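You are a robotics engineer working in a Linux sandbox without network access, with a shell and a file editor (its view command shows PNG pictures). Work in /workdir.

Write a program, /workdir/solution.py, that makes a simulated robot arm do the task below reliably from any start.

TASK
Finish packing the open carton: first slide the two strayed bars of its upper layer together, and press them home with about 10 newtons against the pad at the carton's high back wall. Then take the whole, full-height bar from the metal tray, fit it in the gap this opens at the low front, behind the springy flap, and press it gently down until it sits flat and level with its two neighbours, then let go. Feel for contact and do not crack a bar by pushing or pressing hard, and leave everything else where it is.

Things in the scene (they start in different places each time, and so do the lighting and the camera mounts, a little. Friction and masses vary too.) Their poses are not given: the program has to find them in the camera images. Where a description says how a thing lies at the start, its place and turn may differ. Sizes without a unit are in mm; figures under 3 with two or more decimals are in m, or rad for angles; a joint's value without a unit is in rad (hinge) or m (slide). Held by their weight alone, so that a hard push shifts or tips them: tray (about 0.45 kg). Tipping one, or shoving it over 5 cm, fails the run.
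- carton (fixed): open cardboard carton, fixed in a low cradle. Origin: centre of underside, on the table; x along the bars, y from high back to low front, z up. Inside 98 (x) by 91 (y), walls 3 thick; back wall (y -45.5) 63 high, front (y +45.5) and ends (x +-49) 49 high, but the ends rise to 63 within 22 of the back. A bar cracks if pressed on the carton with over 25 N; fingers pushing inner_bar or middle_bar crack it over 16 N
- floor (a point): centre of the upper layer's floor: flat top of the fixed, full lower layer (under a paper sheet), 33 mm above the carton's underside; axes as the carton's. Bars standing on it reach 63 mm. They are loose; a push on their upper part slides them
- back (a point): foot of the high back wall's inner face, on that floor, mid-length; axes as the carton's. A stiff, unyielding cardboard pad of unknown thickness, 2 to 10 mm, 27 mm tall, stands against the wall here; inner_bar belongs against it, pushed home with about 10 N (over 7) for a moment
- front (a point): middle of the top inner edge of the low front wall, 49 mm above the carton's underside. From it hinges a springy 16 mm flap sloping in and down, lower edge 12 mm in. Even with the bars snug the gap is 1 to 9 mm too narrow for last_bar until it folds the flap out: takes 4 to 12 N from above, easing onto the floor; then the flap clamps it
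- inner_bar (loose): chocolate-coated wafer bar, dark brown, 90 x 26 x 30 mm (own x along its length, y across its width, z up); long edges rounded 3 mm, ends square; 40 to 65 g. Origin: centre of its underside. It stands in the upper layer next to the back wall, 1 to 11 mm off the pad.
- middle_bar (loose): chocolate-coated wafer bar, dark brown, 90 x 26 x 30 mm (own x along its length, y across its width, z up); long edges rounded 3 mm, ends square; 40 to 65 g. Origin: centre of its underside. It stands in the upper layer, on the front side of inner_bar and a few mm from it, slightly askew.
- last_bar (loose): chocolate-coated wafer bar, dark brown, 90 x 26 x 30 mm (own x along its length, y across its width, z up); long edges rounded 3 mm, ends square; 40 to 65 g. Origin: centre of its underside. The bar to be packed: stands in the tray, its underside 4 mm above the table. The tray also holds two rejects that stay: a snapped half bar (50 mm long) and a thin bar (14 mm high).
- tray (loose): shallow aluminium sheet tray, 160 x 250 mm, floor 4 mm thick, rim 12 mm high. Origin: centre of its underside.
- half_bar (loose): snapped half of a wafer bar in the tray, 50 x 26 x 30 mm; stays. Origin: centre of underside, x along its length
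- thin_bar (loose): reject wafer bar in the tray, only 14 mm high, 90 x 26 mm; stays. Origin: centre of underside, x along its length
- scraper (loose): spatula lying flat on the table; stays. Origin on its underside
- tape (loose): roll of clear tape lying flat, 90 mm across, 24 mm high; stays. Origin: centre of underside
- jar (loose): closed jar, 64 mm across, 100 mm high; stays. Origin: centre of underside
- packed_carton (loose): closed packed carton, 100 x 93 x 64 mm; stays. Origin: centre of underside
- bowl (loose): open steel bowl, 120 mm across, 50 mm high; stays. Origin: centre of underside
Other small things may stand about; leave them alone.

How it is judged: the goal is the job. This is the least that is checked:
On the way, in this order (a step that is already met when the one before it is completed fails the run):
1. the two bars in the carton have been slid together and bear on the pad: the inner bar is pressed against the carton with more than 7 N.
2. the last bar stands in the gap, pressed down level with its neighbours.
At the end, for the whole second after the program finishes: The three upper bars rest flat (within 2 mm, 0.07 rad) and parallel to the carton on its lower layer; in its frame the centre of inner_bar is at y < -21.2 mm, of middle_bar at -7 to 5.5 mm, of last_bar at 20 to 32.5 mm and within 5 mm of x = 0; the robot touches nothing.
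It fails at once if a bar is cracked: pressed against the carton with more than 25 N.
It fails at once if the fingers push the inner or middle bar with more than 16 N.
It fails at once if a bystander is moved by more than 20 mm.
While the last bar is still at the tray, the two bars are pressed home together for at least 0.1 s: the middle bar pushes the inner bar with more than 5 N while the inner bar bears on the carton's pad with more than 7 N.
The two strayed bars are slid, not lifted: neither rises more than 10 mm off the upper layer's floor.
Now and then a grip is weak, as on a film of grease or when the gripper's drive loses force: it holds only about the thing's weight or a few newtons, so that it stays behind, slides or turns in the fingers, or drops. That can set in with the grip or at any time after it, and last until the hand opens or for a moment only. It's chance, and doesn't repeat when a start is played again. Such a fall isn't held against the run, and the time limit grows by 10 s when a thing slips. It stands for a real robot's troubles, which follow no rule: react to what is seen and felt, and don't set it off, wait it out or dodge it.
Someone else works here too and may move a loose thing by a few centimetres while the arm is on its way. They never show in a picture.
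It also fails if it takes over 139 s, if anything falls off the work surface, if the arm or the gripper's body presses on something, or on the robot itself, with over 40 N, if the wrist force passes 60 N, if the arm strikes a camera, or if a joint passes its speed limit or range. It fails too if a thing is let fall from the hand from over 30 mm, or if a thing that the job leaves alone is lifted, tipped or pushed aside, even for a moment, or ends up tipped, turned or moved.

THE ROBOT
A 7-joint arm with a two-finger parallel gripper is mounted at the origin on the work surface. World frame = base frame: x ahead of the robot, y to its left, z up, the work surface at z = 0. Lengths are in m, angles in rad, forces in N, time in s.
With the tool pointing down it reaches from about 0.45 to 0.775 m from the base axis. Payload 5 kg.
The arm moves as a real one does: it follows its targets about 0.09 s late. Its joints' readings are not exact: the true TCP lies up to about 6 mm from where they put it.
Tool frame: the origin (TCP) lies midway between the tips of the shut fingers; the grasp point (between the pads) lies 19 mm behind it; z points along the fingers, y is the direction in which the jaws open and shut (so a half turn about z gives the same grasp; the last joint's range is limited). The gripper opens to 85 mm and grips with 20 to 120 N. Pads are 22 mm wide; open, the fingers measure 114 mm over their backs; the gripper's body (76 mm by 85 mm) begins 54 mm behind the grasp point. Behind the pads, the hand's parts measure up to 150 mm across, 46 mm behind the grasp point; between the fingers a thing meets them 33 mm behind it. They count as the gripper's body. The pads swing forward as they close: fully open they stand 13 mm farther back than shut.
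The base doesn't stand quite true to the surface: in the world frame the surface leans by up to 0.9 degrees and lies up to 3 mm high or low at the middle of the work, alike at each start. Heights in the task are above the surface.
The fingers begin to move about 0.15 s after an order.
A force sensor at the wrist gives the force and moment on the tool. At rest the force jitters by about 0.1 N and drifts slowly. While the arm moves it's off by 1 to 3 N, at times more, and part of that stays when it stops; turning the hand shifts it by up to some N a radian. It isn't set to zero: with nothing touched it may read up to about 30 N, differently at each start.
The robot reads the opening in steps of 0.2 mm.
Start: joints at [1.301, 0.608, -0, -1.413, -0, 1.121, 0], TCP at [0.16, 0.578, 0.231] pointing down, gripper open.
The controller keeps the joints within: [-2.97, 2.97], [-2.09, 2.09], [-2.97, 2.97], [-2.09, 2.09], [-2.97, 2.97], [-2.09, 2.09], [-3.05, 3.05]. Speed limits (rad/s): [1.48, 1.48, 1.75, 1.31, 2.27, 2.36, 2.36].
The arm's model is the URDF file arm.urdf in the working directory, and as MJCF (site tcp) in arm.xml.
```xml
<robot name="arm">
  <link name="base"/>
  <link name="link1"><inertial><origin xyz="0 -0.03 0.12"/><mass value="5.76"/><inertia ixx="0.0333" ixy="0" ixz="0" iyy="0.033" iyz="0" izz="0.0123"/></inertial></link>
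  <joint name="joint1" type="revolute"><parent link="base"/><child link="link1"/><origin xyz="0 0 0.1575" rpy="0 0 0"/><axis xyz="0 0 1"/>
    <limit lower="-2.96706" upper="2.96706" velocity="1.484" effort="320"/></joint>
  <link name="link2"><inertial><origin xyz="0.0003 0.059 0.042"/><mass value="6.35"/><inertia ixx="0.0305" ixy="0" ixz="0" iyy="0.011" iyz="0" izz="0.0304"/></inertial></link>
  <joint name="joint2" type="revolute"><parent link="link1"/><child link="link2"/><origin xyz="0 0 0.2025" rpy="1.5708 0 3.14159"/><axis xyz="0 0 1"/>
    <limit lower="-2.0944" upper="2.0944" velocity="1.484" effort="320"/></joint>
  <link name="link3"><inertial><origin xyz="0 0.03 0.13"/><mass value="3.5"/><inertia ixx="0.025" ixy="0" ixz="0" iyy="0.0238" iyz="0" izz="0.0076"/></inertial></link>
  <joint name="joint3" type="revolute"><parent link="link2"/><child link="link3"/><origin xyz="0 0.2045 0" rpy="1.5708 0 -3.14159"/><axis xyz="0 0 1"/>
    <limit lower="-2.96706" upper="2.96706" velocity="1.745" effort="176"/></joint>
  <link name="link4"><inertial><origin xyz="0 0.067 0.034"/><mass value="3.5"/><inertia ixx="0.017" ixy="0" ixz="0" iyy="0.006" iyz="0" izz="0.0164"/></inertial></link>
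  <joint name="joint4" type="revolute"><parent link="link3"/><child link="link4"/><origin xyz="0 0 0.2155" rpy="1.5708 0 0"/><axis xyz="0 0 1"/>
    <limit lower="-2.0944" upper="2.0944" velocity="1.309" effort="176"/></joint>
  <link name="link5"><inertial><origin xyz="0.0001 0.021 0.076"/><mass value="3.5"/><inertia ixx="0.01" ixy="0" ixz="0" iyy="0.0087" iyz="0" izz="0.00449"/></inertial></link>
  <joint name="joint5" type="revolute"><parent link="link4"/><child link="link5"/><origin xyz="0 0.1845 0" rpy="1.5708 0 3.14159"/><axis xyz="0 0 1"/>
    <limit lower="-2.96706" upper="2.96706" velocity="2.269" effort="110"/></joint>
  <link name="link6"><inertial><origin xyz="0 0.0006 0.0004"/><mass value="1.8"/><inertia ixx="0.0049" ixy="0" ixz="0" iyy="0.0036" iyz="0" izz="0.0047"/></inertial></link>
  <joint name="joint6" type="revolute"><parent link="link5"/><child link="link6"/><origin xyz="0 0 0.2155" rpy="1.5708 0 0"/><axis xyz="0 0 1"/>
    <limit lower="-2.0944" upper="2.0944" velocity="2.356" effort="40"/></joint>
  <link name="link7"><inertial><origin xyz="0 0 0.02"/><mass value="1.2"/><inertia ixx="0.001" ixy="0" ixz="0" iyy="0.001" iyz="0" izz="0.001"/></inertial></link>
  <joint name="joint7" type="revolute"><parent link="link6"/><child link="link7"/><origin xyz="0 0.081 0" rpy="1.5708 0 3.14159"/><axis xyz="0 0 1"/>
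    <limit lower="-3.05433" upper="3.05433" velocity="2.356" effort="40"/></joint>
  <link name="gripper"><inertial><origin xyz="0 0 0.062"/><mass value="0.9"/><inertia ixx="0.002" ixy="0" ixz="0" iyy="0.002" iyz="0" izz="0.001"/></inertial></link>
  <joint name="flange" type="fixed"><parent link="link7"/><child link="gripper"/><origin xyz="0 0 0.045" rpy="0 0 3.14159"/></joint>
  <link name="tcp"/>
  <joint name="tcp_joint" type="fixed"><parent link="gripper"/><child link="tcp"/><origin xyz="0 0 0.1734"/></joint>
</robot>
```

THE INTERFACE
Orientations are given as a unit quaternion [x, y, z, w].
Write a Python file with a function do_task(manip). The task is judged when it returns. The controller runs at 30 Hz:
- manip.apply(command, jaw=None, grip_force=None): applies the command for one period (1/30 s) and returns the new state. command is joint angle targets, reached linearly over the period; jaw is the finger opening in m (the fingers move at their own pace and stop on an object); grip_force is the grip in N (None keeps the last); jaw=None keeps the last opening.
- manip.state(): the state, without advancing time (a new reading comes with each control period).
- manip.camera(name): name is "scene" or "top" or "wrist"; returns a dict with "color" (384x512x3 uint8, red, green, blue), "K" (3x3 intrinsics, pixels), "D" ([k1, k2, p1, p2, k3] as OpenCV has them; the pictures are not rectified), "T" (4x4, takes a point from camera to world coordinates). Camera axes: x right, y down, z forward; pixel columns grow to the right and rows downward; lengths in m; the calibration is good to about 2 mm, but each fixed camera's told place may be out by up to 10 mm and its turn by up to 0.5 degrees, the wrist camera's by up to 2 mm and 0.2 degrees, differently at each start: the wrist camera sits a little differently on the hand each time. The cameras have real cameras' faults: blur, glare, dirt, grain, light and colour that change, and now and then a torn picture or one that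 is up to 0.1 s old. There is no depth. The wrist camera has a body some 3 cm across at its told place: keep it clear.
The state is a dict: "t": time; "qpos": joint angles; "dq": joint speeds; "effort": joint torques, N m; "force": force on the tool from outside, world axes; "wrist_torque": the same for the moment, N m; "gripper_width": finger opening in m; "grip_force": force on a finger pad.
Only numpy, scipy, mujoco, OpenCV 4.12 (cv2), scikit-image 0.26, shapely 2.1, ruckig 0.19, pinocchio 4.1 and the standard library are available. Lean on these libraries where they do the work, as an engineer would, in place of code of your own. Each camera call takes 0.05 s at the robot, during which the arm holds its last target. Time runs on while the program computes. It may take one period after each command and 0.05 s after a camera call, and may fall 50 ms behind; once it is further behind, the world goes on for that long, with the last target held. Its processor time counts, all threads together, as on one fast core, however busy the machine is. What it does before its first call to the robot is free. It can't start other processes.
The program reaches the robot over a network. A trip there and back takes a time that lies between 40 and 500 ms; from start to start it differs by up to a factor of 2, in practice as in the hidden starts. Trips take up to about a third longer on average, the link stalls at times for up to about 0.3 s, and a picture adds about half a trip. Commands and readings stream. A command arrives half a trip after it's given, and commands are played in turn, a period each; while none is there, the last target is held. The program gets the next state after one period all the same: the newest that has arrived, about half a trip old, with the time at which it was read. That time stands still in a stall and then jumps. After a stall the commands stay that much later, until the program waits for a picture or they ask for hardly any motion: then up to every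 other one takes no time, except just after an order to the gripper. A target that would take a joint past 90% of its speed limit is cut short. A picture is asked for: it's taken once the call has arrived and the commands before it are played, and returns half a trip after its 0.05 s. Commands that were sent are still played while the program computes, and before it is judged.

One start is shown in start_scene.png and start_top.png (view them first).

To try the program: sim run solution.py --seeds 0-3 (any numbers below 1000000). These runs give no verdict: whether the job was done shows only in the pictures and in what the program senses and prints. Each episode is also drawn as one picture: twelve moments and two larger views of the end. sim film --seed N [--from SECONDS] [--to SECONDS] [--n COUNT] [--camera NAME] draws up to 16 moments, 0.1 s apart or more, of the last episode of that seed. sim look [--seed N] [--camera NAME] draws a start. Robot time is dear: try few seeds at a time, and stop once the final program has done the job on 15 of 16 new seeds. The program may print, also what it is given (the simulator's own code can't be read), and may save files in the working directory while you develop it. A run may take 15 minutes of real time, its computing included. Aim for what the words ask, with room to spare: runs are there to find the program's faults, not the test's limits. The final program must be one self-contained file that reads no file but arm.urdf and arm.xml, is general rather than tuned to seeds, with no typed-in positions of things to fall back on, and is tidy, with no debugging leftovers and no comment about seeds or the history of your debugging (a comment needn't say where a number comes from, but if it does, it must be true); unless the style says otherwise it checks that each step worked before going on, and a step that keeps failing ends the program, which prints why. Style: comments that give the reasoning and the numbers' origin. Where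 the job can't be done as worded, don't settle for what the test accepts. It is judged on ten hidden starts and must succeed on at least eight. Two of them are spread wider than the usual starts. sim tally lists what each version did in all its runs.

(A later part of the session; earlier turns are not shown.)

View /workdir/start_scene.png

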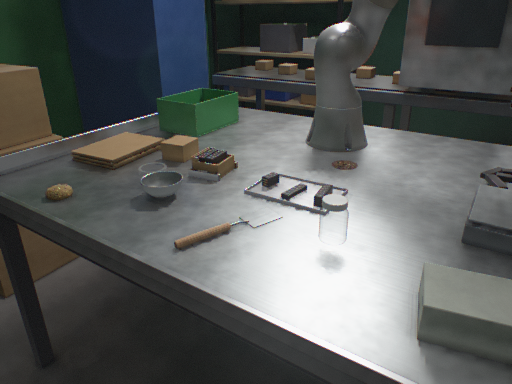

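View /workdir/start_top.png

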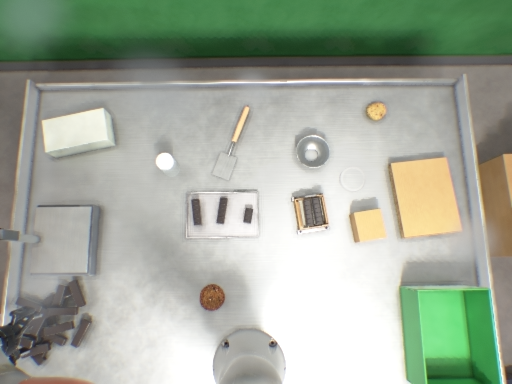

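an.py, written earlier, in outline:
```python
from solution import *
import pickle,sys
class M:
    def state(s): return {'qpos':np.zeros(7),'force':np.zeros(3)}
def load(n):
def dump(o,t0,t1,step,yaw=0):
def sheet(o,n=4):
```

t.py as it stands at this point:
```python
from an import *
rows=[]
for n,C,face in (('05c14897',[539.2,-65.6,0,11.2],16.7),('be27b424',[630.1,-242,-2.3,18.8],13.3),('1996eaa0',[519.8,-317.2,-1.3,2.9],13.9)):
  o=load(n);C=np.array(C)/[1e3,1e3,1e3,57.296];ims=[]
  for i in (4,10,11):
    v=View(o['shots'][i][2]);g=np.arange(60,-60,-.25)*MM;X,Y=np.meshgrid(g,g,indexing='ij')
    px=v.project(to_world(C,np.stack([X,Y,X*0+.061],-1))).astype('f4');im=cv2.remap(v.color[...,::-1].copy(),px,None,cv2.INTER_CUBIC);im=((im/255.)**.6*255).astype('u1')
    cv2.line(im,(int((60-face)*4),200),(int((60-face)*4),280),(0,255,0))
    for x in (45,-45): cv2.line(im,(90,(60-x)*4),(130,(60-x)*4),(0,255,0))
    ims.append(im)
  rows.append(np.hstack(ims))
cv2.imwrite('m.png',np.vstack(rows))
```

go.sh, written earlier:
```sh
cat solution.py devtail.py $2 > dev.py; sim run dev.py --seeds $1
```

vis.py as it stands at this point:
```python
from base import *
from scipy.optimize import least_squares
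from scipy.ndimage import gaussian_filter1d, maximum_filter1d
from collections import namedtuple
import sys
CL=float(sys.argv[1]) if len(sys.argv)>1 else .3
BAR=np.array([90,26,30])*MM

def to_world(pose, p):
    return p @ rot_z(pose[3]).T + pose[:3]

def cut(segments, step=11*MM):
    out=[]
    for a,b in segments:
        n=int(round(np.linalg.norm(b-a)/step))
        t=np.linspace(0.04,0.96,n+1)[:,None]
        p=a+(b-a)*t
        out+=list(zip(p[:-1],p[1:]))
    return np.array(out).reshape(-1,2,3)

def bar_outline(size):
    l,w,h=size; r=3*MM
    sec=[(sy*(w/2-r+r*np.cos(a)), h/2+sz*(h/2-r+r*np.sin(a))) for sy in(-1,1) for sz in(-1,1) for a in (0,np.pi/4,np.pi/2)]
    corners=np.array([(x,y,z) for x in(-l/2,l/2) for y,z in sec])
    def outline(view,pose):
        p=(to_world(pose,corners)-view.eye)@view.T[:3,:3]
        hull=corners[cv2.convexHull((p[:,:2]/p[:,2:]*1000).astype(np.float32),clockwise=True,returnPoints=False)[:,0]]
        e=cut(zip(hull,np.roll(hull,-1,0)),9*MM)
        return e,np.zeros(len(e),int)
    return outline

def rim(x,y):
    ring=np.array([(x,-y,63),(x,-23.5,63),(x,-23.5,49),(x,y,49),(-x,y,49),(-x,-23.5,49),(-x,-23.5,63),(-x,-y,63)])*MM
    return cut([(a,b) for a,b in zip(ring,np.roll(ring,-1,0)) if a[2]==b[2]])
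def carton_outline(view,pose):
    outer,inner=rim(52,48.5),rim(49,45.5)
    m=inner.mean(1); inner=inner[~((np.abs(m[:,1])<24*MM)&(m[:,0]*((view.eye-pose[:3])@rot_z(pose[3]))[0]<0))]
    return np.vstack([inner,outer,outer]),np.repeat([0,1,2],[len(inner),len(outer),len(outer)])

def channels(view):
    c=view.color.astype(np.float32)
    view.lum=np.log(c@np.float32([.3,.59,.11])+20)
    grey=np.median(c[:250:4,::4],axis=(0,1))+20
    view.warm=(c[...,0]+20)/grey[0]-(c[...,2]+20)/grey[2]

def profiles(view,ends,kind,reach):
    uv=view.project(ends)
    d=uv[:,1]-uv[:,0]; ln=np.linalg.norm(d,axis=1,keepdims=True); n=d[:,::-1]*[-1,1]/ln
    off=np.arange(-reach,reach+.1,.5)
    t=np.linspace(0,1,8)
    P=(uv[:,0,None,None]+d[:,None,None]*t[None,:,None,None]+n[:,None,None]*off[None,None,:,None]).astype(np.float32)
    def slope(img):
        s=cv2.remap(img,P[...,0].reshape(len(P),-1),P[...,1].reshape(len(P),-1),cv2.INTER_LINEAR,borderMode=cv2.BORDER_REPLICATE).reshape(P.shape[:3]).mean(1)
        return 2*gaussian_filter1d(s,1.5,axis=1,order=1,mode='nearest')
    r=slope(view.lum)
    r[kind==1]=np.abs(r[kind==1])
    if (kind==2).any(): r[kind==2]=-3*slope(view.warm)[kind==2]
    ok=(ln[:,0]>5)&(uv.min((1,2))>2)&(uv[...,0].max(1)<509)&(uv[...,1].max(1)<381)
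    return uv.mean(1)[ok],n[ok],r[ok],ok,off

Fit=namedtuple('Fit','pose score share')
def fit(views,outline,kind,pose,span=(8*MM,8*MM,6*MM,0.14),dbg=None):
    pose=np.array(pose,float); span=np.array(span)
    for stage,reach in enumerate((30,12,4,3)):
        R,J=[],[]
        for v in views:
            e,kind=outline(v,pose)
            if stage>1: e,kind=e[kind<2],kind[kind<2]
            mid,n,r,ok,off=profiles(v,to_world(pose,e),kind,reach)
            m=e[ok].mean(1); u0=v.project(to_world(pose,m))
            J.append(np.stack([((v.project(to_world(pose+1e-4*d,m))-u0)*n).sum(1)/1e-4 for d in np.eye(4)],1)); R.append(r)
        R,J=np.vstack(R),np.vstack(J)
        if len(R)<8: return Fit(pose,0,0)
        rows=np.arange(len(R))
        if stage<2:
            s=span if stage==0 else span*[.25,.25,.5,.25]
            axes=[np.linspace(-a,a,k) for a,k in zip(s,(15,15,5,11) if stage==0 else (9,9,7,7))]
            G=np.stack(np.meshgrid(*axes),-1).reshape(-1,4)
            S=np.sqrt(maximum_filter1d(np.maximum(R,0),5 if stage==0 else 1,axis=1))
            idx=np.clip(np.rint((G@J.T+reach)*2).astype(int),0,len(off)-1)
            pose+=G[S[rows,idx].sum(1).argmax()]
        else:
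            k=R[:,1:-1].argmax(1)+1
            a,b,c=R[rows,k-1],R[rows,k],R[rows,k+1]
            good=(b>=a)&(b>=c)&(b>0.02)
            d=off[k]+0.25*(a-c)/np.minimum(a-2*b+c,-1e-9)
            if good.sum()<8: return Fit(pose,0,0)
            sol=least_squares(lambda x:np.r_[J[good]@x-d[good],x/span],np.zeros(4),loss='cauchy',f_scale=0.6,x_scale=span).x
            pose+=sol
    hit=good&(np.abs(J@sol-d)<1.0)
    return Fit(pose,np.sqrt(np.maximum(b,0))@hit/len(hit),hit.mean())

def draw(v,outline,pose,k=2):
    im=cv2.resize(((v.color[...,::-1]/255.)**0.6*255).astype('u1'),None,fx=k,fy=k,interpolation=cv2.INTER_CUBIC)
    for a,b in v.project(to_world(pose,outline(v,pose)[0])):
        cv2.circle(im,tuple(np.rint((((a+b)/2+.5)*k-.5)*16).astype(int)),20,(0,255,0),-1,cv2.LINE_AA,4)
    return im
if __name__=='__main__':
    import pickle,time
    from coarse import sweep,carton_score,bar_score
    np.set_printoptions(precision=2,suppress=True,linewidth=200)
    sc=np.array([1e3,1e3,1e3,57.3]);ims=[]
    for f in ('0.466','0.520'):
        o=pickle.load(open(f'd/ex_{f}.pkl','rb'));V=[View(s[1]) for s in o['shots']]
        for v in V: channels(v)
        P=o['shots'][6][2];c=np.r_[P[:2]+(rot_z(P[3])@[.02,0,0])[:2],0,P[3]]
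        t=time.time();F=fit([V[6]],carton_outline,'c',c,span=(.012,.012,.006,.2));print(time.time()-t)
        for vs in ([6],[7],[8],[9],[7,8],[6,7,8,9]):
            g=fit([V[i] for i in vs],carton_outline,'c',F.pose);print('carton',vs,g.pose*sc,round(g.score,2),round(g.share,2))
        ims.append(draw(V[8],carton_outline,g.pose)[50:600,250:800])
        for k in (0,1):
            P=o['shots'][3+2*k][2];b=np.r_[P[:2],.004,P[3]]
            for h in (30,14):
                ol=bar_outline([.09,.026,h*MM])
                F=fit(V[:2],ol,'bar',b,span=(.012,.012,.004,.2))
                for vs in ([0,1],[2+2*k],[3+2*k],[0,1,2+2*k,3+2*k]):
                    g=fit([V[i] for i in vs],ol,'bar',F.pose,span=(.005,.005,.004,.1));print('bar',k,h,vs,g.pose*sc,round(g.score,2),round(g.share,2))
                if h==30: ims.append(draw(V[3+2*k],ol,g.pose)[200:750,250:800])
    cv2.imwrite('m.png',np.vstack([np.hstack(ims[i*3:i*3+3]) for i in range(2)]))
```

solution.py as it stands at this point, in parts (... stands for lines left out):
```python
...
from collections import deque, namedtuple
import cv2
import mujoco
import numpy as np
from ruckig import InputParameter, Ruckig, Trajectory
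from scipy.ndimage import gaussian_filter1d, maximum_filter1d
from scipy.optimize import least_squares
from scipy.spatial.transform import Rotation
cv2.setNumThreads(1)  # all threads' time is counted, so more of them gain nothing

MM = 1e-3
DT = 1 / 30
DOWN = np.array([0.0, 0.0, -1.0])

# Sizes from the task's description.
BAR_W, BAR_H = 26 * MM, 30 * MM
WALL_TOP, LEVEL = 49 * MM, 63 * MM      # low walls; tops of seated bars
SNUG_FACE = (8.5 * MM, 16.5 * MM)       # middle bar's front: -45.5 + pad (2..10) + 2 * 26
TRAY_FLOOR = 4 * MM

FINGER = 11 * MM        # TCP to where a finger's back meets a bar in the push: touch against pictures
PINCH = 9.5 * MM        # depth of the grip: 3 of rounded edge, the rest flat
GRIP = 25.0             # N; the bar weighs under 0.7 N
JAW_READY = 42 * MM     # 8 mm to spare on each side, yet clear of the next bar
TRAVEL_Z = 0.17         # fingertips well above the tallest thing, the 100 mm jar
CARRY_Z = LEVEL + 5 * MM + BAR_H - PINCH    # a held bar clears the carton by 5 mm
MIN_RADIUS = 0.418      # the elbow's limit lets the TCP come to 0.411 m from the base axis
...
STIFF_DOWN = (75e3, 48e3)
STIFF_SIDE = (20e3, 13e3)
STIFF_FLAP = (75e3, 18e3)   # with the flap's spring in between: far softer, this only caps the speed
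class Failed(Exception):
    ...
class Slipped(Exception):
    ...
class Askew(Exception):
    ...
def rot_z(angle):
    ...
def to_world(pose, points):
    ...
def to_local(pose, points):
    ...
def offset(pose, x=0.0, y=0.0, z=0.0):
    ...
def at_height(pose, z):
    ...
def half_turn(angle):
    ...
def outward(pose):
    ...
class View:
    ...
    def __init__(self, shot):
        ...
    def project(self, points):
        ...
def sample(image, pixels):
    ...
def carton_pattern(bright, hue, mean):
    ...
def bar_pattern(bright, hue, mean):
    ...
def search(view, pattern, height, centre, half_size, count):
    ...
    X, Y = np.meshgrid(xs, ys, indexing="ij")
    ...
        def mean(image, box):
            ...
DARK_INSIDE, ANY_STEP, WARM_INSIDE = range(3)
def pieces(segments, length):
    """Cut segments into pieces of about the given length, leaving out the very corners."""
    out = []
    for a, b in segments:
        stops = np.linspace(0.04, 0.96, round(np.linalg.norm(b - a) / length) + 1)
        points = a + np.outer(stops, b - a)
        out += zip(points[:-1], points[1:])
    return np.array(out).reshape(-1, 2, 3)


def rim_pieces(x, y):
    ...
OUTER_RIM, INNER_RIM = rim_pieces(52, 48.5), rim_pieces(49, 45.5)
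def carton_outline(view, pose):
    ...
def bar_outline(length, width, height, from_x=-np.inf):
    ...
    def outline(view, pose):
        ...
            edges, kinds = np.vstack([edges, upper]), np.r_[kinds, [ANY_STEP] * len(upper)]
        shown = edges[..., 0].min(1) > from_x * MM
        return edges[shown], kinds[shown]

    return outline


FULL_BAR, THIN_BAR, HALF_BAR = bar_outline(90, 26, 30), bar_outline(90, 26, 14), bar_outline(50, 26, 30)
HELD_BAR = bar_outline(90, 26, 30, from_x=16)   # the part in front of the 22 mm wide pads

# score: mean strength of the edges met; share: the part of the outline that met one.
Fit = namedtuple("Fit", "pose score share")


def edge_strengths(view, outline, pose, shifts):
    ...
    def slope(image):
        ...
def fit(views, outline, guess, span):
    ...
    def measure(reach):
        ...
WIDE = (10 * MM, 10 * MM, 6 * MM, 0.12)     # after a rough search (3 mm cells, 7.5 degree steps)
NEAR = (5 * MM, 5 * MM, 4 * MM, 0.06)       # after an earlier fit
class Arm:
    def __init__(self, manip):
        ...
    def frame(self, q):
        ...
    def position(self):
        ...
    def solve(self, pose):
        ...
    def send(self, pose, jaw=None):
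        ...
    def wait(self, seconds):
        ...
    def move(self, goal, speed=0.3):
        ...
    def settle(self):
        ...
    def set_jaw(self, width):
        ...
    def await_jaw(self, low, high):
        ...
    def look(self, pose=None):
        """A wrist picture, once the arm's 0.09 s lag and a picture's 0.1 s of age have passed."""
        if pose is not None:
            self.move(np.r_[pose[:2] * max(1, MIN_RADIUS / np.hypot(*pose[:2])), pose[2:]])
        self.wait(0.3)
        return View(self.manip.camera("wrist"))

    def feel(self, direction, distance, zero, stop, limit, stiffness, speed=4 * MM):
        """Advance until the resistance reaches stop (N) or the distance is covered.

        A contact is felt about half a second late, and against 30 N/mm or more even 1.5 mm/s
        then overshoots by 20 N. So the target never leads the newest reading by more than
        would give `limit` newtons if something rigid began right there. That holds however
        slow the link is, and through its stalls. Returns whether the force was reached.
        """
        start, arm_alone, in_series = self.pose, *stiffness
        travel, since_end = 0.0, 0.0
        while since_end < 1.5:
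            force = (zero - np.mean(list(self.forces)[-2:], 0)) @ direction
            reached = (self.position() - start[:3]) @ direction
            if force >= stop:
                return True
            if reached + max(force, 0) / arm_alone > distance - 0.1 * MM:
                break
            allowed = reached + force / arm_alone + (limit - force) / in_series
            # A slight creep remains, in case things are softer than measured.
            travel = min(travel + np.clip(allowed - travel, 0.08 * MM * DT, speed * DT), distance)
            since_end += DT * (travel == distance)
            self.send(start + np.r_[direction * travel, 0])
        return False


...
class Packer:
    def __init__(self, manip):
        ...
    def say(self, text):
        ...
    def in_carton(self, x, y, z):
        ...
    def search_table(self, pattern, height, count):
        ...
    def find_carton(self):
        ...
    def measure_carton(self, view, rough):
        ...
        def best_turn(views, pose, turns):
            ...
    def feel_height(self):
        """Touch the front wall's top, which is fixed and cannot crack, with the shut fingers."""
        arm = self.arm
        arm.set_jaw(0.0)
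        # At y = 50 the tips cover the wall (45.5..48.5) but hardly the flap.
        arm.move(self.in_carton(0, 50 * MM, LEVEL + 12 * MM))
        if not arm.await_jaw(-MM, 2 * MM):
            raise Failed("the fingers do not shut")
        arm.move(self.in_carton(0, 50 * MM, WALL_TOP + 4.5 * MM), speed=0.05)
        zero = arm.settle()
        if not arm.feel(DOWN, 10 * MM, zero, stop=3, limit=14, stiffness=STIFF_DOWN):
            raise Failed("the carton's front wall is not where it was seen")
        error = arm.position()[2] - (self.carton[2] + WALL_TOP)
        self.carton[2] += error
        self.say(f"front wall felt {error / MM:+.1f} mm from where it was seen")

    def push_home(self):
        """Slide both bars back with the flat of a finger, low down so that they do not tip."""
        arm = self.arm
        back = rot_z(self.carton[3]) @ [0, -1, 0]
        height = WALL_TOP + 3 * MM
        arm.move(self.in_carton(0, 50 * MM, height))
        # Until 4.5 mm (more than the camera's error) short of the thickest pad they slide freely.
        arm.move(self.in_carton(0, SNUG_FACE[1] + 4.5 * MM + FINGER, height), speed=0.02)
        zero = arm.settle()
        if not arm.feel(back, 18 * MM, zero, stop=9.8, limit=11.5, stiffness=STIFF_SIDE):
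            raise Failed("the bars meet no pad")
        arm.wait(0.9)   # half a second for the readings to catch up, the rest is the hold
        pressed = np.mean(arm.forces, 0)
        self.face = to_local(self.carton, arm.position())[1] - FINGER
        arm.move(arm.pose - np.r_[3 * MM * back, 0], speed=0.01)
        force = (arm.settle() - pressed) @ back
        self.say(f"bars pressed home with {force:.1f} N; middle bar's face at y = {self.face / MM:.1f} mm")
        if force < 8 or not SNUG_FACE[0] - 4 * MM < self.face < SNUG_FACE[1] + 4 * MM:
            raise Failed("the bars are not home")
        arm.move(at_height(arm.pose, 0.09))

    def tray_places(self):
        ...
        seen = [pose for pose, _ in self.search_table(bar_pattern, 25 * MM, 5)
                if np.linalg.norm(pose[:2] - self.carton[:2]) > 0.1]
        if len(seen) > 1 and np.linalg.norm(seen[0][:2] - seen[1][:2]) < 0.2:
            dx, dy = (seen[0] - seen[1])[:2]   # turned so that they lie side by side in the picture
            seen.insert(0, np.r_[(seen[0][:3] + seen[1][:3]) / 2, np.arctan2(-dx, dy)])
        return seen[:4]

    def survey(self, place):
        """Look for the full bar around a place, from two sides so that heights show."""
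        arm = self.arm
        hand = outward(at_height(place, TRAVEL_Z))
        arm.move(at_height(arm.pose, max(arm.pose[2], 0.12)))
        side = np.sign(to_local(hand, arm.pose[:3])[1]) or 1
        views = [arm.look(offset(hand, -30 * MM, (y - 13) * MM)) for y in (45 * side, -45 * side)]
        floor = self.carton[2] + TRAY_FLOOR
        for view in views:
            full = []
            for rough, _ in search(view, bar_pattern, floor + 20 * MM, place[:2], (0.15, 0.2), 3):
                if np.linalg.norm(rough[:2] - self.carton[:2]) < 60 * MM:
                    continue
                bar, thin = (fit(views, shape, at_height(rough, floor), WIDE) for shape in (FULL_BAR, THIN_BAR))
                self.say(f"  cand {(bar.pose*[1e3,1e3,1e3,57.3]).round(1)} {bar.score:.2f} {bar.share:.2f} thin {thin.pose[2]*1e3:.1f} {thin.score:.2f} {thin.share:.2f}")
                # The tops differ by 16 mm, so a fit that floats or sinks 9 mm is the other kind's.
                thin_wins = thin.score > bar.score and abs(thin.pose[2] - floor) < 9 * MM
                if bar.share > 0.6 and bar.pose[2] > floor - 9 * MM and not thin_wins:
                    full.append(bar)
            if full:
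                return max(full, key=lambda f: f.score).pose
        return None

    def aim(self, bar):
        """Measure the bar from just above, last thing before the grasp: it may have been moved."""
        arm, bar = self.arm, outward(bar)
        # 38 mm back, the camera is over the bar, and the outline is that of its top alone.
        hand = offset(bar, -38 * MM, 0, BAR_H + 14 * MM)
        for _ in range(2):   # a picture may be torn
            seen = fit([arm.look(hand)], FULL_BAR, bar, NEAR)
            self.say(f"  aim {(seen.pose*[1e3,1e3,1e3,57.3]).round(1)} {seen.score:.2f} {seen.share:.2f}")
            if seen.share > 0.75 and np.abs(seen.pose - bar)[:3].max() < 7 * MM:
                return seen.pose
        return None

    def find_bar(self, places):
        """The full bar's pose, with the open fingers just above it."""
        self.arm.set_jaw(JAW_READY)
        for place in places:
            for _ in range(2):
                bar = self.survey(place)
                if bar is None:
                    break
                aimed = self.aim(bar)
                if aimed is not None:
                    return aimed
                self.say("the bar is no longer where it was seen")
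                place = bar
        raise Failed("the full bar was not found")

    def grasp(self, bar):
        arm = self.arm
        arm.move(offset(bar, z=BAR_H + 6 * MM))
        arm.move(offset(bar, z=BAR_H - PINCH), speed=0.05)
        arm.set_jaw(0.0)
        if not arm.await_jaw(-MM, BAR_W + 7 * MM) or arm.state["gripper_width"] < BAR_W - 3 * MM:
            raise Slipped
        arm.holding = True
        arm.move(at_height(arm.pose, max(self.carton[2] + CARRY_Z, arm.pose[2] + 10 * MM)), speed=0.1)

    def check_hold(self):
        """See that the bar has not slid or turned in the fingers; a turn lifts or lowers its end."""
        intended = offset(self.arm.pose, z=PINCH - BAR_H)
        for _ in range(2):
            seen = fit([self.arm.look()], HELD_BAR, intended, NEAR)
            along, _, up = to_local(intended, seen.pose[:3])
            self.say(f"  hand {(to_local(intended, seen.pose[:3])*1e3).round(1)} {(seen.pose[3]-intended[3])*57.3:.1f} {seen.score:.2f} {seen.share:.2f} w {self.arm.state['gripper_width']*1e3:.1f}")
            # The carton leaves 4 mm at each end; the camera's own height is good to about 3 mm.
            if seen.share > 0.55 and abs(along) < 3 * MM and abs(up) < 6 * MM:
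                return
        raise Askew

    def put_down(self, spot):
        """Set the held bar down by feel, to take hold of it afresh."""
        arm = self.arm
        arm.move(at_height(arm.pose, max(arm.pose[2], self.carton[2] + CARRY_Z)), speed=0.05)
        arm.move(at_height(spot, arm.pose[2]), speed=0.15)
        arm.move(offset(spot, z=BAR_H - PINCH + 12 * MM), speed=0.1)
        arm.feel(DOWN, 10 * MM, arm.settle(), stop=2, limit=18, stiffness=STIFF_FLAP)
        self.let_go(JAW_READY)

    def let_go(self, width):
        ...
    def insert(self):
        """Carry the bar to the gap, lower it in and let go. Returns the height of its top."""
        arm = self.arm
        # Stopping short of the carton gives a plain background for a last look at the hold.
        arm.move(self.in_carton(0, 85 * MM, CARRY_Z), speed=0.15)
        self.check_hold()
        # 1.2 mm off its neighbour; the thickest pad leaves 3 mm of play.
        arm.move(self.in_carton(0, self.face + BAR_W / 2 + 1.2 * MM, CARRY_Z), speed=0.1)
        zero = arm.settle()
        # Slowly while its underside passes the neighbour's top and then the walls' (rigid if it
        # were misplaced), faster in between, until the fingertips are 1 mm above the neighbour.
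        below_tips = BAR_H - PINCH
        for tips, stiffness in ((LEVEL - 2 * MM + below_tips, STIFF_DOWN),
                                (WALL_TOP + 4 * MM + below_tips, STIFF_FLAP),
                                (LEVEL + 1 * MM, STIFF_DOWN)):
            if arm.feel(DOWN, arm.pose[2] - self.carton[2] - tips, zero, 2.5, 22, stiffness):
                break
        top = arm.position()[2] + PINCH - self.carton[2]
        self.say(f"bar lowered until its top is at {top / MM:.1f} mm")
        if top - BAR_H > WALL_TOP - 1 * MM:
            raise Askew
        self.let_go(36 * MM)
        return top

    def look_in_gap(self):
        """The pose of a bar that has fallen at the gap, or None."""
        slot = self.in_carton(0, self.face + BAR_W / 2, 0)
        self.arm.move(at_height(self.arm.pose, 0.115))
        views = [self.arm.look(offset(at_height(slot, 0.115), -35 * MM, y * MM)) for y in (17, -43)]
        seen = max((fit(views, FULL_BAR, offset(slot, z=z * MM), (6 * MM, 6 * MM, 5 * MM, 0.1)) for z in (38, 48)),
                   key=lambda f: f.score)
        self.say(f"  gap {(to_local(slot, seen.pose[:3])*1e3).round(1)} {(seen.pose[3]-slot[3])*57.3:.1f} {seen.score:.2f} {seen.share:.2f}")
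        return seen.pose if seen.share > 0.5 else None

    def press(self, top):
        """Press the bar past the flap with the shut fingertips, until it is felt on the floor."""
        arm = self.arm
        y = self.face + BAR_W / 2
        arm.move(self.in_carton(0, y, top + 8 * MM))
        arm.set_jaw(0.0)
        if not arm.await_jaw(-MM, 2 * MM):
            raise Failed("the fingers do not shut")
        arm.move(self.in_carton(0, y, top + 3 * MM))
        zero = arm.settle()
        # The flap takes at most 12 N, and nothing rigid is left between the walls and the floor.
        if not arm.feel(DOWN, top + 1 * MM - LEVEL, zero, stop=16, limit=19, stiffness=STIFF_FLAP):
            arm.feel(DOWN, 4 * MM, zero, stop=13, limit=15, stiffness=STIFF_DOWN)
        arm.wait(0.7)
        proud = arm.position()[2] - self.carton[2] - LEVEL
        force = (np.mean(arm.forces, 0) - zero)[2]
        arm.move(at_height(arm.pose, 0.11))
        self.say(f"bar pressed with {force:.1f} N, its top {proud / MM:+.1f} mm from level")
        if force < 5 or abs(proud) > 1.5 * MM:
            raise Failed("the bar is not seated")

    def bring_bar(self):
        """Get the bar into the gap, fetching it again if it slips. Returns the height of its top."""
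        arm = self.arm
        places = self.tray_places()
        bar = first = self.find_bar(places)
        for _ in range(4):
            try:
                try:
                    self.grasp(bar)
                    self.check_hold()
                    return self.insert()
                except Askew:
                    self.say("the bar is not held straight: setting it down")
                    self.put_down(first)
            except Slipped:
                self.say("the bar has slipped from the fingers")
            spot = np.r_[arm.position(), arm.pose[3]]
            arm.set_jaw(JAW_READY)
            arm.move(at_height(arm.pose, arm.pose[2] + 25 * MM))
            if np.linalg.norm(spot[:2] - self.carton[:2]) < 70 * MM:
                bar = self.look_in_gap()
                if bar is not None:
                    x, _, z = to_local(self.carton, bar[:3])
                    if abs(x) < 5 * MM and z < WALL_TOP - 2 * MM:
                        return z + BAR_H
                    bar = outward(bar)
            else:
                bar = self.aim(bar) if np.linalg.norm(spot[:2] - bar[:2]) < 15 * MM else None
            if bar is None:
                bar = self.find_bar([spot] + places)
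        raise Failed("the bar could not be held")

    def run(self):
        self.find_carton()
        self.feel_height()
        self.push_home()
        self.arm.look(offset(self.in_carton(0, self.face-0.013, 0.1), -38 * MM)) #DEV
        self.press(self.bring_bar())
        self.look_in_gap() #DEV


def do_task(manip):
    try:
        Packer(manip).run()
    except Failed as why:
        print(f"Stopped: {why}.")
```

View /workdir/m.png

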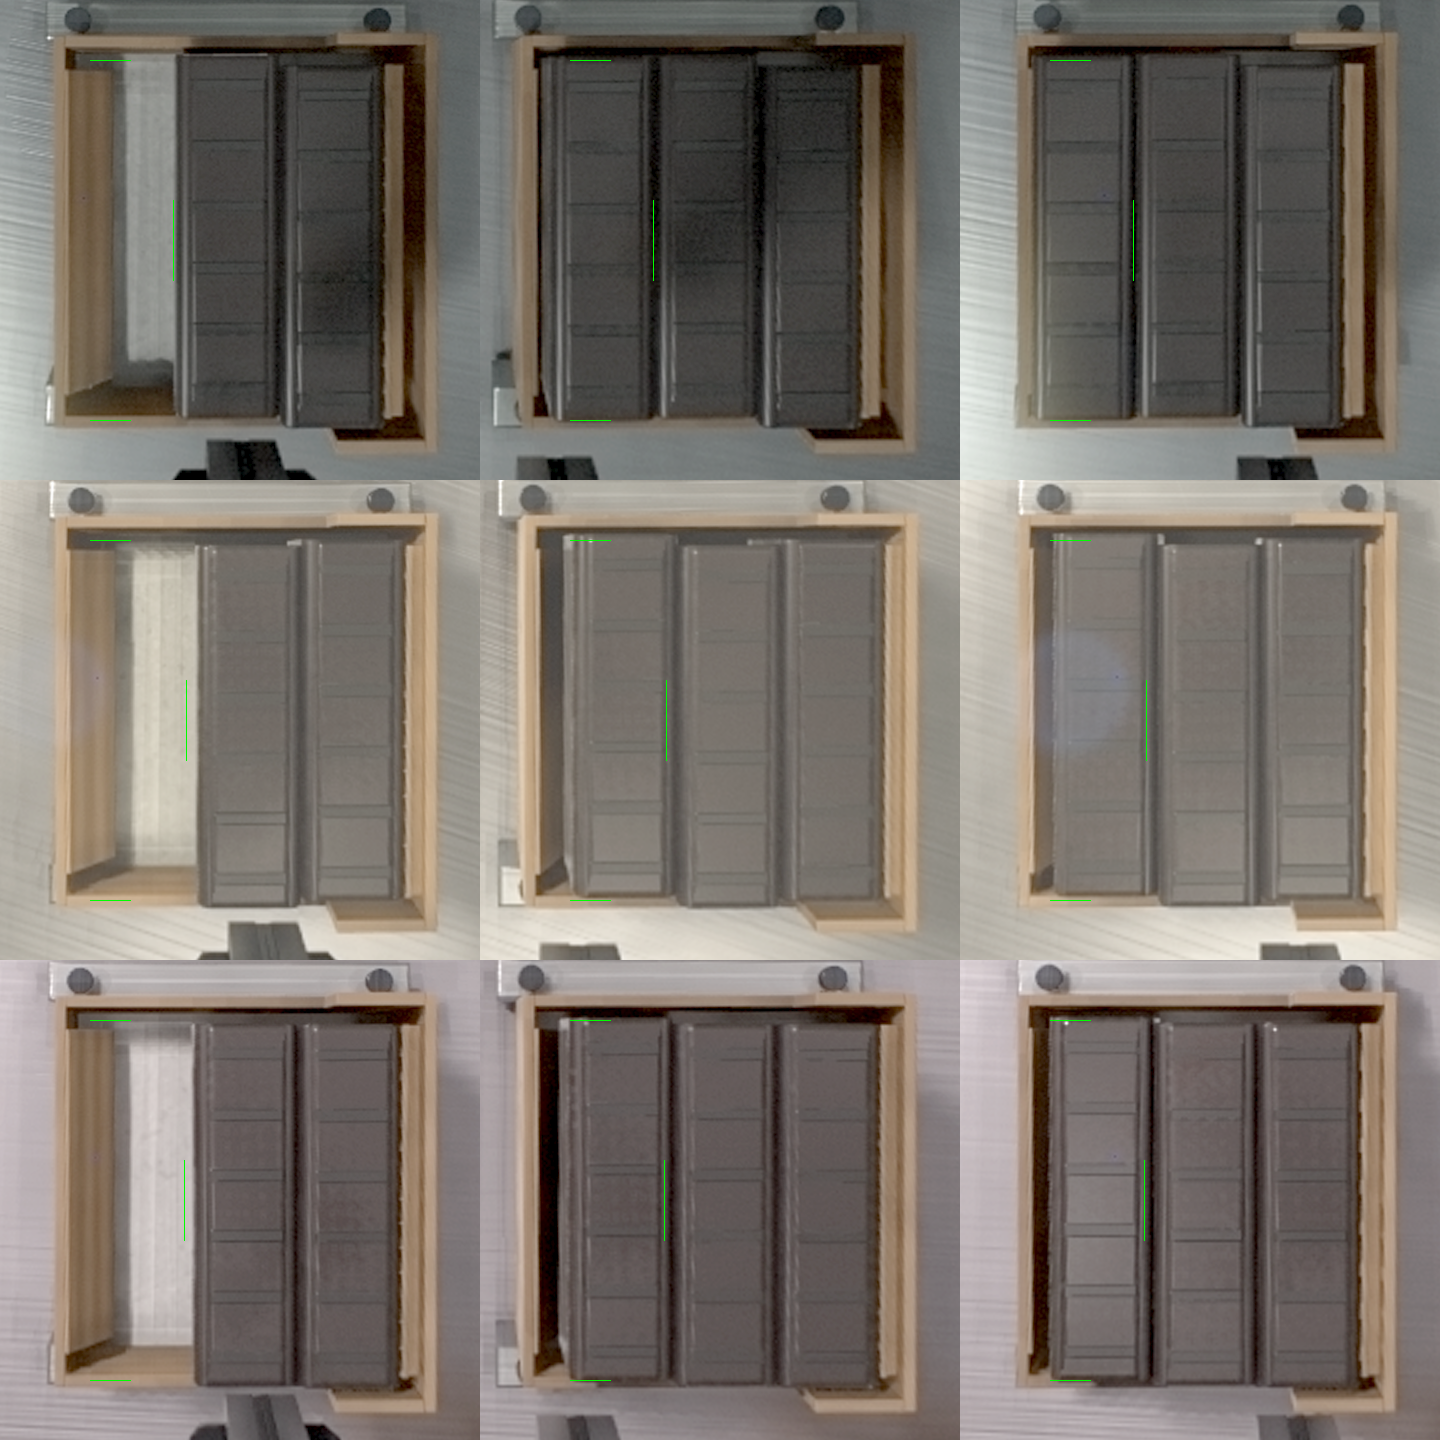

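```bash
cd /workdir; python - <<'E'
s=open('solution.py').read()
def R(a,b):
    global s
    assert s.count(a)==1,(a,s.count(a)); s=s.replace(a,b)
R('''    """Cut segments into pieces of about the given length, leaving out the very corners."""
    out = []
    for a, b in segments:
        stops = np.linspace(0.04, 0.96, round(np.linalg.norm(b - a) / length) + 1)
''','''    """Cut segments into pieces of about the given length, leaving out the very corners.

    Short segments are cut twice as fine: a bar's ends alone tell its length, and so its height.
    """
    out = []
    for a, b in segments:
        size = np.linalg.norm(b - a)
        stops = np.linspace(0.04, 0.96, round(size / length * (2 if 10 * MM < size < 23 * MM else 1)) + 1)
''')
R('''FULL_BAR, THIN_BAR, HALF_BAR = bar_outline(90, 26, 30), bar_outline(90, 26, 14), bar_outline(50, 26, 30)''','''FULL_BAR, THIN_BAR = bar_outline(90, 26, 30), bar_outline(90, 26, 14)''')
R('''            # A slight creep remains, in case things are softer than measured.
            travel = min(travel + np.clip(allowed - travel, 0.08 * MM * DT, speed * DT), distance)''','''            # A creep of at most 3 N/s remains, as the arm is softer farther out.
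            travel = min(travel + np.clip(allowed - travel, 3 / in_series * DT, 4 * MM * DT), distance)''')
R("stiffness, speed=4 * MM):","stiffness):")
R("WALL_TOP + 4.5 * MM), speed","WALL_TOP + 4 * MM), speed")
R("stop=3, limit=14,","stop=2.5, limit=22,")
R("stop=9.8, limit=11.5","stop=9.5, limit=11.5")
a=s.index("    def survey");b=s.index("    def check_hold")
s=s[:a]+'''    def survey(self, place):
        """The long bars around a place, seen from two sides; the likeliest full one first."""
        arm = self.arm
        hand = outward(at_height(place, TRAVEL_Z))
        arm.move(at_height(arm.pose, max(arm.pose[2], 0.12)))
        side = np.sign(to_local(hand, arm.pose[:3])[1]) or 1
        views = [arm.look(offset(hand, -30 * MM, (y - 13) * MM)) for y in (45 * side, -45 * side)]
        floor = self.carton[2] + TRAY_FLOOR
        tried, bars = [], []
        for view in views:
            for rough, _ in search(view, bar_pattern, floor + 20 * MM, place[:2], (0.15, 0.2), 3):
                if (np.linalg.norm(rough[:2] - self.carton[:2]) < 60 * MM
                        or any(np.linalg.norm(rough[:2] - other) < 20 * MM for other in tried)):
                    continue
                full, thin = (fit(views, shape, at_height(rough, floor), WIDE) for shape in (FULL_BAR, THIN_BAR))
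                self.say(f"  cand {(full.pose*[1e3,1e3,1e3,57.3]).round(0)} {full.score:.2f} {full.share:.2f} thin {thin.pose[2]*1e3:.1f} {thin.score:.2f} {thin.share:.2f}") #DEV
                # Half a picture's edges would do, as the other may be torn or the bar moved.
                if max(full.share, thin.share) > 0.45:
                    tried.append(rough[:2])
                    # Either outline may settle on the bar's top, so the better one gives its height.
                    top = full.pose[2] + BAR_H if full.score > thin.score else thin.pose[2] + THIN_H
                    bars.append((top * (full.share > 0.6), at_height(full.pose, max(full.pose[2], floor - 4 * MM))))
        return [pose for _, pose in sorted(bars, key=lambda bar: -bar[0])]

    def aim(self, bar):
        """Measure a bar from just above, last thing before the grasp: it may have been moved.

        From here the thin bar looks a tenth shorter. Returns None unless it is the full one.
        """
        arm, bar = self.arm, outward(bar)
        # 38 mm back, the camera is over the bar, and the outline is that of its top alone.
        hand = offset(bar, -38 * MM, 0, BAR_H + 14 * MM)
        if np.linalg.norm(hand[:2] - arm.pose[:2]) > 50 * MM and arm.pose[2] < hand[2] + 20 * MM:
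            arm.move(at_height(arm.pose, hand[2] + 20 * MM))
        for _ in range(2):   # a picture may be torn
            view = arm.look(hand)
            full, thin = (fit([view], shape, bar, WIDE) for shape in (FULL_BAR, THIN_BAR))
            self.say(f"  aim {(full.pose*[1e3,1e3,1e3,57.3]).round(1)} {full.score:.2f} {full.share:.2f} thin {thin.pose[2]*1e3:.1f} {thin.score:.2f} {thin.share:.2f}") #DEV
            top = full.pose[2] + BAR_H if full.score > thin.score else thin.pose[2] + THIN_H
            # Midway between a full bar on the table (30 mm) and the thin one in the tray (18 mm),
            # and 2 mm up, as the tray is the usual place.
            if full.share > 0.7 and min(top, full.pose[2] + BAR_H) - self.carton[2] > 26 * MM:
                return full.pose
        return None

    def find_bar(self, places):
        """The full bar's pose, with the open fingers just above it."""
        self.arm.set_jaw(JAW_READY)
        for place in places:
            for _ in range(2):   # the second time finds a bar that was moved meanwhile
                bars = self.survey(place)
                for bar in bars[:2]:
                    aimed = self.aim(bar)
                    if aimed is not None:
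                        return aimed
                if not bars:
                    break
        raise Failed("the full bar was not found")

    def grasp(self, bar):
        arm = self.arm
        arm.move(offset(bar, z=BAR_H + 6 * MM))
        arm.move(offset(bar, z=BAR_H - PINCH), speed=0.05)
        # The pads swing down as they shut; at full speed they would knock the bar on the tray.
        for width in np.arange(JAW_READY, BAR_W - 4 * MM, -30 * MM * DT):
            arm.set_jaw(width)
        arm.set_jaw(0.0)
        if not arm.await_jaw(-MM, BAR_H + 3 * MM) or arm.state["gripper_width"] < BAR_W - 3 * MM:
            raise Slipped
        if arm.state["gripper_width"] > BAR_H - 1.5 * MM and arm.state["grip_force"] > GRIP / 2:
            self.let_go(JAW_READY)
            arm.move(offset(bar, z=BAR_H + 30 * MM))
            raise Failed("the bar lies on its side, and cannot be stood up from above")
        arm.holding = True
        arm.move(at_height(arm.pose, max(self.carton[2] + CARRY_Z, arm.pose[2] + 10 * MM)), speed=0.1)

'''+s[b:]
R("BAR_W, BAR_H = 26 * MM, 30 * MM","BAR_W, BAR_H, THIN_H = 26 * MM, 30 * MM, 14 * MM")
R("*1e3:.1f}\")\n            # The carton leaves","*1e3:.1f}\") #DEV\n            # The carton leaves")
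R("seen.share > 0.55 and abs(along)","seen.share > 0.45 and abs(along)")
R("self.in_carton(0, 85 * MM, CARRY_Z)","self.in_carton(0, 95 * MM, CARRY_Z)")
R("""        zero = arm.settle()
        # Slowly while""","""        arm.move(offset(arm.pose, z=-1.5 * MM))
        zero = arm.settle()
        # Slowly while""")
a=s.index("    def look_in_gap");b=s.index("def do_task")
s=s[:a]+'''    def press(self, top):
        """Press the bar past the flap with the shut fingertips, until it is felt on the floor.

        top is the highest its top can be. Returns how far above level the fingers stopped.
        """
        arm = self.arm
        y = self.face + BAR_W / 2
        arm.move(self.in_carton(0, y, top + 8 * MM))
        arm.set_jaw(0.0)
        if not arm.await_jaw(-MM, 2 * MM):
            raise Failed("the fingers do not shut")
        arm.move(self.in_carton(0, y, top + 3 * MM))
        zero = arm.settle()

        def down_to(z, stop, limit, stiffness):
            way = arm.pose[2] - self.carton[2] - z
            return way > 0 and arm.feel(DOWN, way, zero, stop, limit, stiffness)

        def force():
            return (np.mean(arm.forces, 0) - zero)[2]

        # A fallen bar may lie on a wall. Once it is between the walls there is only the flap,
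        # which takes at most 12 N, until the floor: that shows as a further rise of 6 N.
        on_wall = top > WALL_TOP + BAR_H - 1 * MM and down_to(WALL_TOP + BAR_H - 2 * MM, 8, 18, STIFF_DOWN)
        if not on_wall and not down_to(LEVEL + 1.5 * MM, 15, 19, STIFF_FLAP):
            seated = np.clip(force() + 6, 8, 15)
            down_to(LEVEL - 2.5 * MM, seated, max(seated + 2, 13), STIFF_DOWN)
        arm.wait(0.7)
        proud = arm.position()[2] - self.carton[2] - LEVEL
        self.say(f"pressed with {force():.1f} N, {proud / MM:+.1f} mm from level")
        arm.move(at_height(arm.pose, 0.12))
        return proud

    def pack_bar(self):
        """Fetch, insert and press the bar, and fetch it again from wherever it slips to."""
        arm = self.arm
        places = self.tray_places()
        bar = first = self.find_bar(places)
        slot = self.in_carton(0, self.face + BAR_W / 2, 0)
        for _ in range(4):
            top = None
            try:
                try:
                    self.grasp(bar)
                    self.check_hold()
                    top = self.insert()
                except Askew:
                    self.say("the bar is not held straight: setting it down")
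                    self.put_down(first)
                    bar = first
            except Slipped:
                self.say("the bar has slipped from the fingers")
                if abs(to_local(slot, arm.position())[1]) < 20 * MM > abs(to_local(slot, arm.position())[0]):
                    top = arm.position()[2] + PINCH - self.carton[2]   # it can only have sunk
            spot = np.r_[arm.position(), arm.pose[3]]
            if top is not None:
                proud = self.press(top)
                if abs(proud) < 1.5 * MM:
                    return
                if proud > 0:
                    # Something holds it up; it can be taken again if it stands out enough.
                    if proud < PINCH + 1 * MM:
                        raise Failed("the bar has jammed in the gap")
                    arm.set_jaw(JAW_READY)
                    bar = offset(slot, z=LEVEL + proud - BAR_H)
                    continue
            arm.set_jaw(JAW_READY)
            arm.move(at_height(arm.pose, arm.pose[2] + 25 * MM))
            bar = self.aim(bar) if np.linalg.norm(spot[:2] - bar[:2]) < 15 * MM else None
            if bar is None:
                bar = self.find_bar([spot] + places)
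        raise Failed("the bar could not be held")

    def run(self):
        self.find_carton()
        self.feel_height()
        self.push_home()
        self.pack_bar()
        self.arm.settle()
        self.say("the carton is packed")
        self.arm.look(offset(self.in_carton(0, 0.015, 0.11), -38 * MM)) #DEV


'''+s[b:]
R("""                if abs(to_local(slot, arm.position())[1]) < 20 * MM > abs(to_local(slot, arm.position())[0]):""","""                if np.linalg.norm(arm.position()[:2] - slot[:2]) < 20 * MM:""")
open('solution.py','w').write(s)
E
cat > t.py <<'E'
from an import *
sc=[1e3,1e3,1e3,57.3]
for f in ('0.466','0.520'):
    o=pickle.load(open(f'd/ex_{f}.pkl','rb'));V=[View(s[1]) for s in o['shots']]
    for k in (0,1):
        P=o['shots'][3+2*k][2];b=np.r_[P[:2],.004,P[3]]
        for vs in ([0,1],[2+2*k],[3+2*k]):
            print(f,k,vs,*[(str(g.pose*sc),round(g.score,2),round(g.share,2)) for g in (fit([V[i] for i in vs],s,b,WIDE) for s in (FULL_BAR,THIN_BAR))])
E
python t.py; sh go.sh 4-7
```

```text
0.466 0 [0, 1] ('[434.73 314.59  -8.57   0.68]', 0.35, 0.58) ('[435.08 314.59   7.8    0.78]', 0.49, 0.84)
0.466 0 [2] ('[437.82 313.12   1.66   0.82]', 0.35, 0.64) ('[433.56 313.26   8.54   0.78]', 0.57, 1.0)
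0.466 0 [3] ('[434.06 312.71  -6.81   0.74]', 0.52, 0.9) ('[434.17 312.71   9.33   0.75]', 0.53, 0.89)
0.466 1 [0, 1] ('[441.19 139.46   4.14  -6.96]', 0.48, 0.95) ('[441.06 138.76  18.89  -7.15]', 0.41, 0.76)
0.466 1 [4] ('[441.34 138.7    5.25  -7.28]', 0.54, 0.88) ('[441.94 138.66  22.34  -7.31]', 0.61, 1.0)
0.466 1 [5] ('[441.67 138.24   6.13  -7.27]', 0.48, 0.86) ('[438.57 136.68   7.51  -7.09]', 0.35, 0.7)
0.520 0 [0, 1] ('[490.49 194.6  -11.22  -8.98]', 0.45, 0.91) ('[490.69 194.89   5.4   -8.98]', 0.52, 0.95)
0.520 0 [2] ('[491.15 194.07  -8.44  -9.25]', 0.57, 1.0) ('[491.27 194.3    7.99  -9.1 ]', 0.57, 1.0)
0.520 0 [3] ('[491.47 193.82  -8.01  -8.83]', 0.42, 0.76) ('[489.89 193.89   5.79  -9.11]', 0.54, 1.0)
0.520 1 [0, 1] ('[508.54 279.07   8.25 -23.57]', 0.42, 0.81) ('[508.69 278.85  23.92 -23.5 ]', 0.44, 0.83)
0.520 1 [4] ('[508.34 278.97   8.38 -23.43]', 0.56, 1.0) ('[503.31 281.22  11.52 -23.58]', 0.3, 0.66)
0.520 1 [5] ('[508.79 278.31   8.65 -23.4 ]', 0.45, 0.82) ('[503.7  278.07   4.75 -23.41]', 0.43, 1.0)
seed 4: ran (73.28 s, 2.49 s of it while the program computed)
  peaks (forces smoothed over 0.04 s; joint_speed as a share of its limit): {'wrist_N': 10.94, 'joint_speed': 0.45}
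  printed:
       9.0 s  carton at [ 538.3 -205.    -3.1] mm, turned 12.9 deg; 93% of its rim seen (56% if reversed)
      14.1 s  front wall felt +2.2 mm from where it was seen
      22.3 s  bars pressed home with 10.6 N; middle bar's face at y = 15.7 mm
      27.6 s    cand [576.  98. -15.  -8.] 0.47 0.77 thin 1.8 0.46 0.76
      27.6 s    cand [425. 208.   2. -83.] 0.07 0.13 thin 9.1 0.10 0.21
      27.6 s    cand [592. 174.   4. -15.] 0.50 0.82 thin -8.1 0.23 0.49
      27.6 s    cand [426. 126. -15.   7.] 0.15 0.25 thin -1.7 0.16 0.34
      29.8 s    aim [590.9 172.1   3.7 -15.2] 0.68 1.00 thin 10.3 0.36 0.65
      34.0 s    hand [-0.8 -2.  -3.2] 0.7 0.48 0.90 w 25.2
      37.3 s    hand [-0.6 -2.  -4.3] 1.1 0.45 0.86 w 25.2
      55.9 s  bar lowered until its top is at 73.6 mm
      69.0 s  pressed with 9.9 N, -0.5 mm from level
      70.4 s  the carton is packed
    d/r_a2c683de.pkl
seed 5: ran (83.87 s, 3.09 s of it while the program computed)
  peaks (forces smoothed over 0.04 s; joint_speed as a share of its limit): {'wrist_N': 10.51, 'joint_speed': 0.38}
  printed:
       8.7 s  carton at [508.  -68.4  -1.3] mm, turned -17.8 deg; 76% of its rim seen (54% if reversed)
      14.4 s  front wall felt +1.7 mm from where it was seen
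      22.4 s  bars pressed home with 10.2 N; middle bar's face at y = 15.9 mm
      27.9 s    cand [455. 314.  -3. -10.] 0.32 0.51 thin 8.9 0.50 0.84
      27.9 s    cand [307. 308.   1. -10.] 0.19 0.35 thin -7.7 0.18 0.35
      27.9 s    cand [310. 339.   8. -93.] 0.15 0.37 thin 5.2 0.14 0.28
      27.9 s    cand [284. 505.  -0. -57.] 0.13 0.25 thin 11.7 0.13 0.24
      27.9 s    cand [310. 431. -16. -71.] 0.06 0.20 thin -8.7 0.09 0.24
      30.2 s    aim [453.8 314.3  -8.1  -9. ] 0.60 1.00 thin 7.9 0.60 1.00
      31.1 s    aim [453.8 314.3  -8.1  -9. ] 0.60 1.00 thin 7.9 0.60 1.00
      35.2 s    cand [292. 502.  10. -61.] 0.10 0.19 thin 7.1 0.13 0.22
      35.2 s    cand [319. 427.   3. -78.] 0.07 0.21 thin -0.9 0.11 0.28
      35.2 s    cand [457. 314.  -0. -10.] 0.34 0.58 thin 8.8 0.50 0.84
      35.2 s    cand [316. 306.  19. -10.] 0.19 0.34 thin -5.3 0.18 0.30
      35.2 s    cand [411. 226.  -0. -12.] 0.42 0.74 thin 4.1 0.34 0.66
      37.5 s    aim [414.8 226.4   6.8 -12.4] 0.59 0.95 thin 6.4 0.45 0.90
      41.7 s    hand [-0.6 -2.7 -4.4] 0.4 0.51 0.86 w 25.2
      44.6 s    hand [-0.7 -2.9 -4.8] 0.5 0.44 0.81 w 25.2
      64.7 s  bar lowered until its top is at 73.6 mm
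      79.6 s  pressed with 9.2 N, -0.4 mm from level
      80.9 s  the carton is packed
    d/r_adb1a8f4.pkl
seed 6: ran (89.56 s, 2.53 s of it while the program computed)
  peaks (forces smoothed over 0.04 s; joint_speed as a share of its limit): {'wrist_N': 10.91, 'joint_speed': 0.47}
  printed:
       9.5 s  carton at [ 5.100e+02 -1.761e+02  2.000e-01] mm, turned -5.1 deg; 85% of its rim seen (59% if reversed)
      19.0 s  front wall felt -0.7 mm from where it was seen
      29.2 s  bars pressed home with 10.9 N; middle bar's face at y = 14.3 mm
      34.7 s    cand [477. 212.   9. -33.] 0.38 0.79 thin 4.5 0.21 0.52
      34.7 s    cand [488. 124. -11.  15.] 0.41 0.76 thin 4.4 0.50 0.93
      34.7 s    cand [527. 133.   0.   4.] 0.13 0.51 thin 6.1 0.07 0.27
      34.7 s    cand [335. 214.   6.   6.] 0.13 0.30 thin 0.1 0.14 0.27
      37.4 s    aim [475.2 211.1   8.6 -33. ] 0.56 0.95 thin 21.9 0.50 0.88
      41.8 s    hand [-0.1 -2.1 -3.8] 0.8 0.35 0.76 w 25.2
      45.1 s    hand [-0.  -2.2 -3.7] -0.0 0.30 0.57 w 25.2
      69.2 s  bar lowered until its top is at 73.6 mm
      85.0 s  pressed with 9.7 N, -0.4 mm from level
      86.4 s  the carton is packed
    d/r_6516e483.pkl
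seed 7: ran (88.03 s, 2.5 s of it while the program computed)
  peaks (forces smoothed over 0.04 s; joint_speed as a share of its limit): {'wrist_N': 10.79, 'joint_speed': 0.36}
  printed:
       9.4 s  carton at [ 498.3 -192.4   -1. ] mm, turned -7.2 deg; 87% of its rim seen (56% if reversed)
      17.3 s  front wall felt +0.3 mm from where it was seen
      25.0 s  bars pressed home with 10.6 N; middle bar's face at y = 17.3 mm
      30.5 s    cand [455. 204.  -9.  -1.] 0.47 0.88 thin 6.2 0.49 0.91
      30.5 s    cand [457. 117.   4.   2.] 0.53 0.99 thin 2.3 0.28 0.62
      30.5 s    cand [424. 206. -11.  17.] 0.08 0.26 thin -6.8 0.10 0.32
      30.5 s    cand [299. 223.   3.  -1.] 0.14 0.29 thin 2.2 0.15 0.26
      33.0 s    aim [457.8 115.3   6.5   1.6] 0.58 1.00 thin 5.4 0.35 0.70
      36.8 s  the bar has slipped from the fingers
      38.5 s    aim [457.9 114.4   6.7   1.8] 0.58 1.00 thin 5.7 0.38 0.82
      42.8 s    hand [-0.9 -1.  -1.2] 0.5 0.27 0.57 w 25.2
      45.6 s    hand [-1.  -1.2 -2.8] 0.5 0.26 0.57 w 25.2
      64.5 s  bar lowered until its top is at 77.1 mm
      83.5 s  pressed with 10.2 N, -0.4 mm from level
      85.0 s  the carton is packed
    d/r_73870bd6.pkl
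seed 4 drawn, picture: /workdir/pics/film_11_4.png
seed 5 drawn, picture: /workdir/pics/film_11_5.png
seed 6 drawn, picture: /workdir/pics/film_11_6.png
seed 7 drawn, picture: /workdir/pics/film_11_7.png
4 run
```

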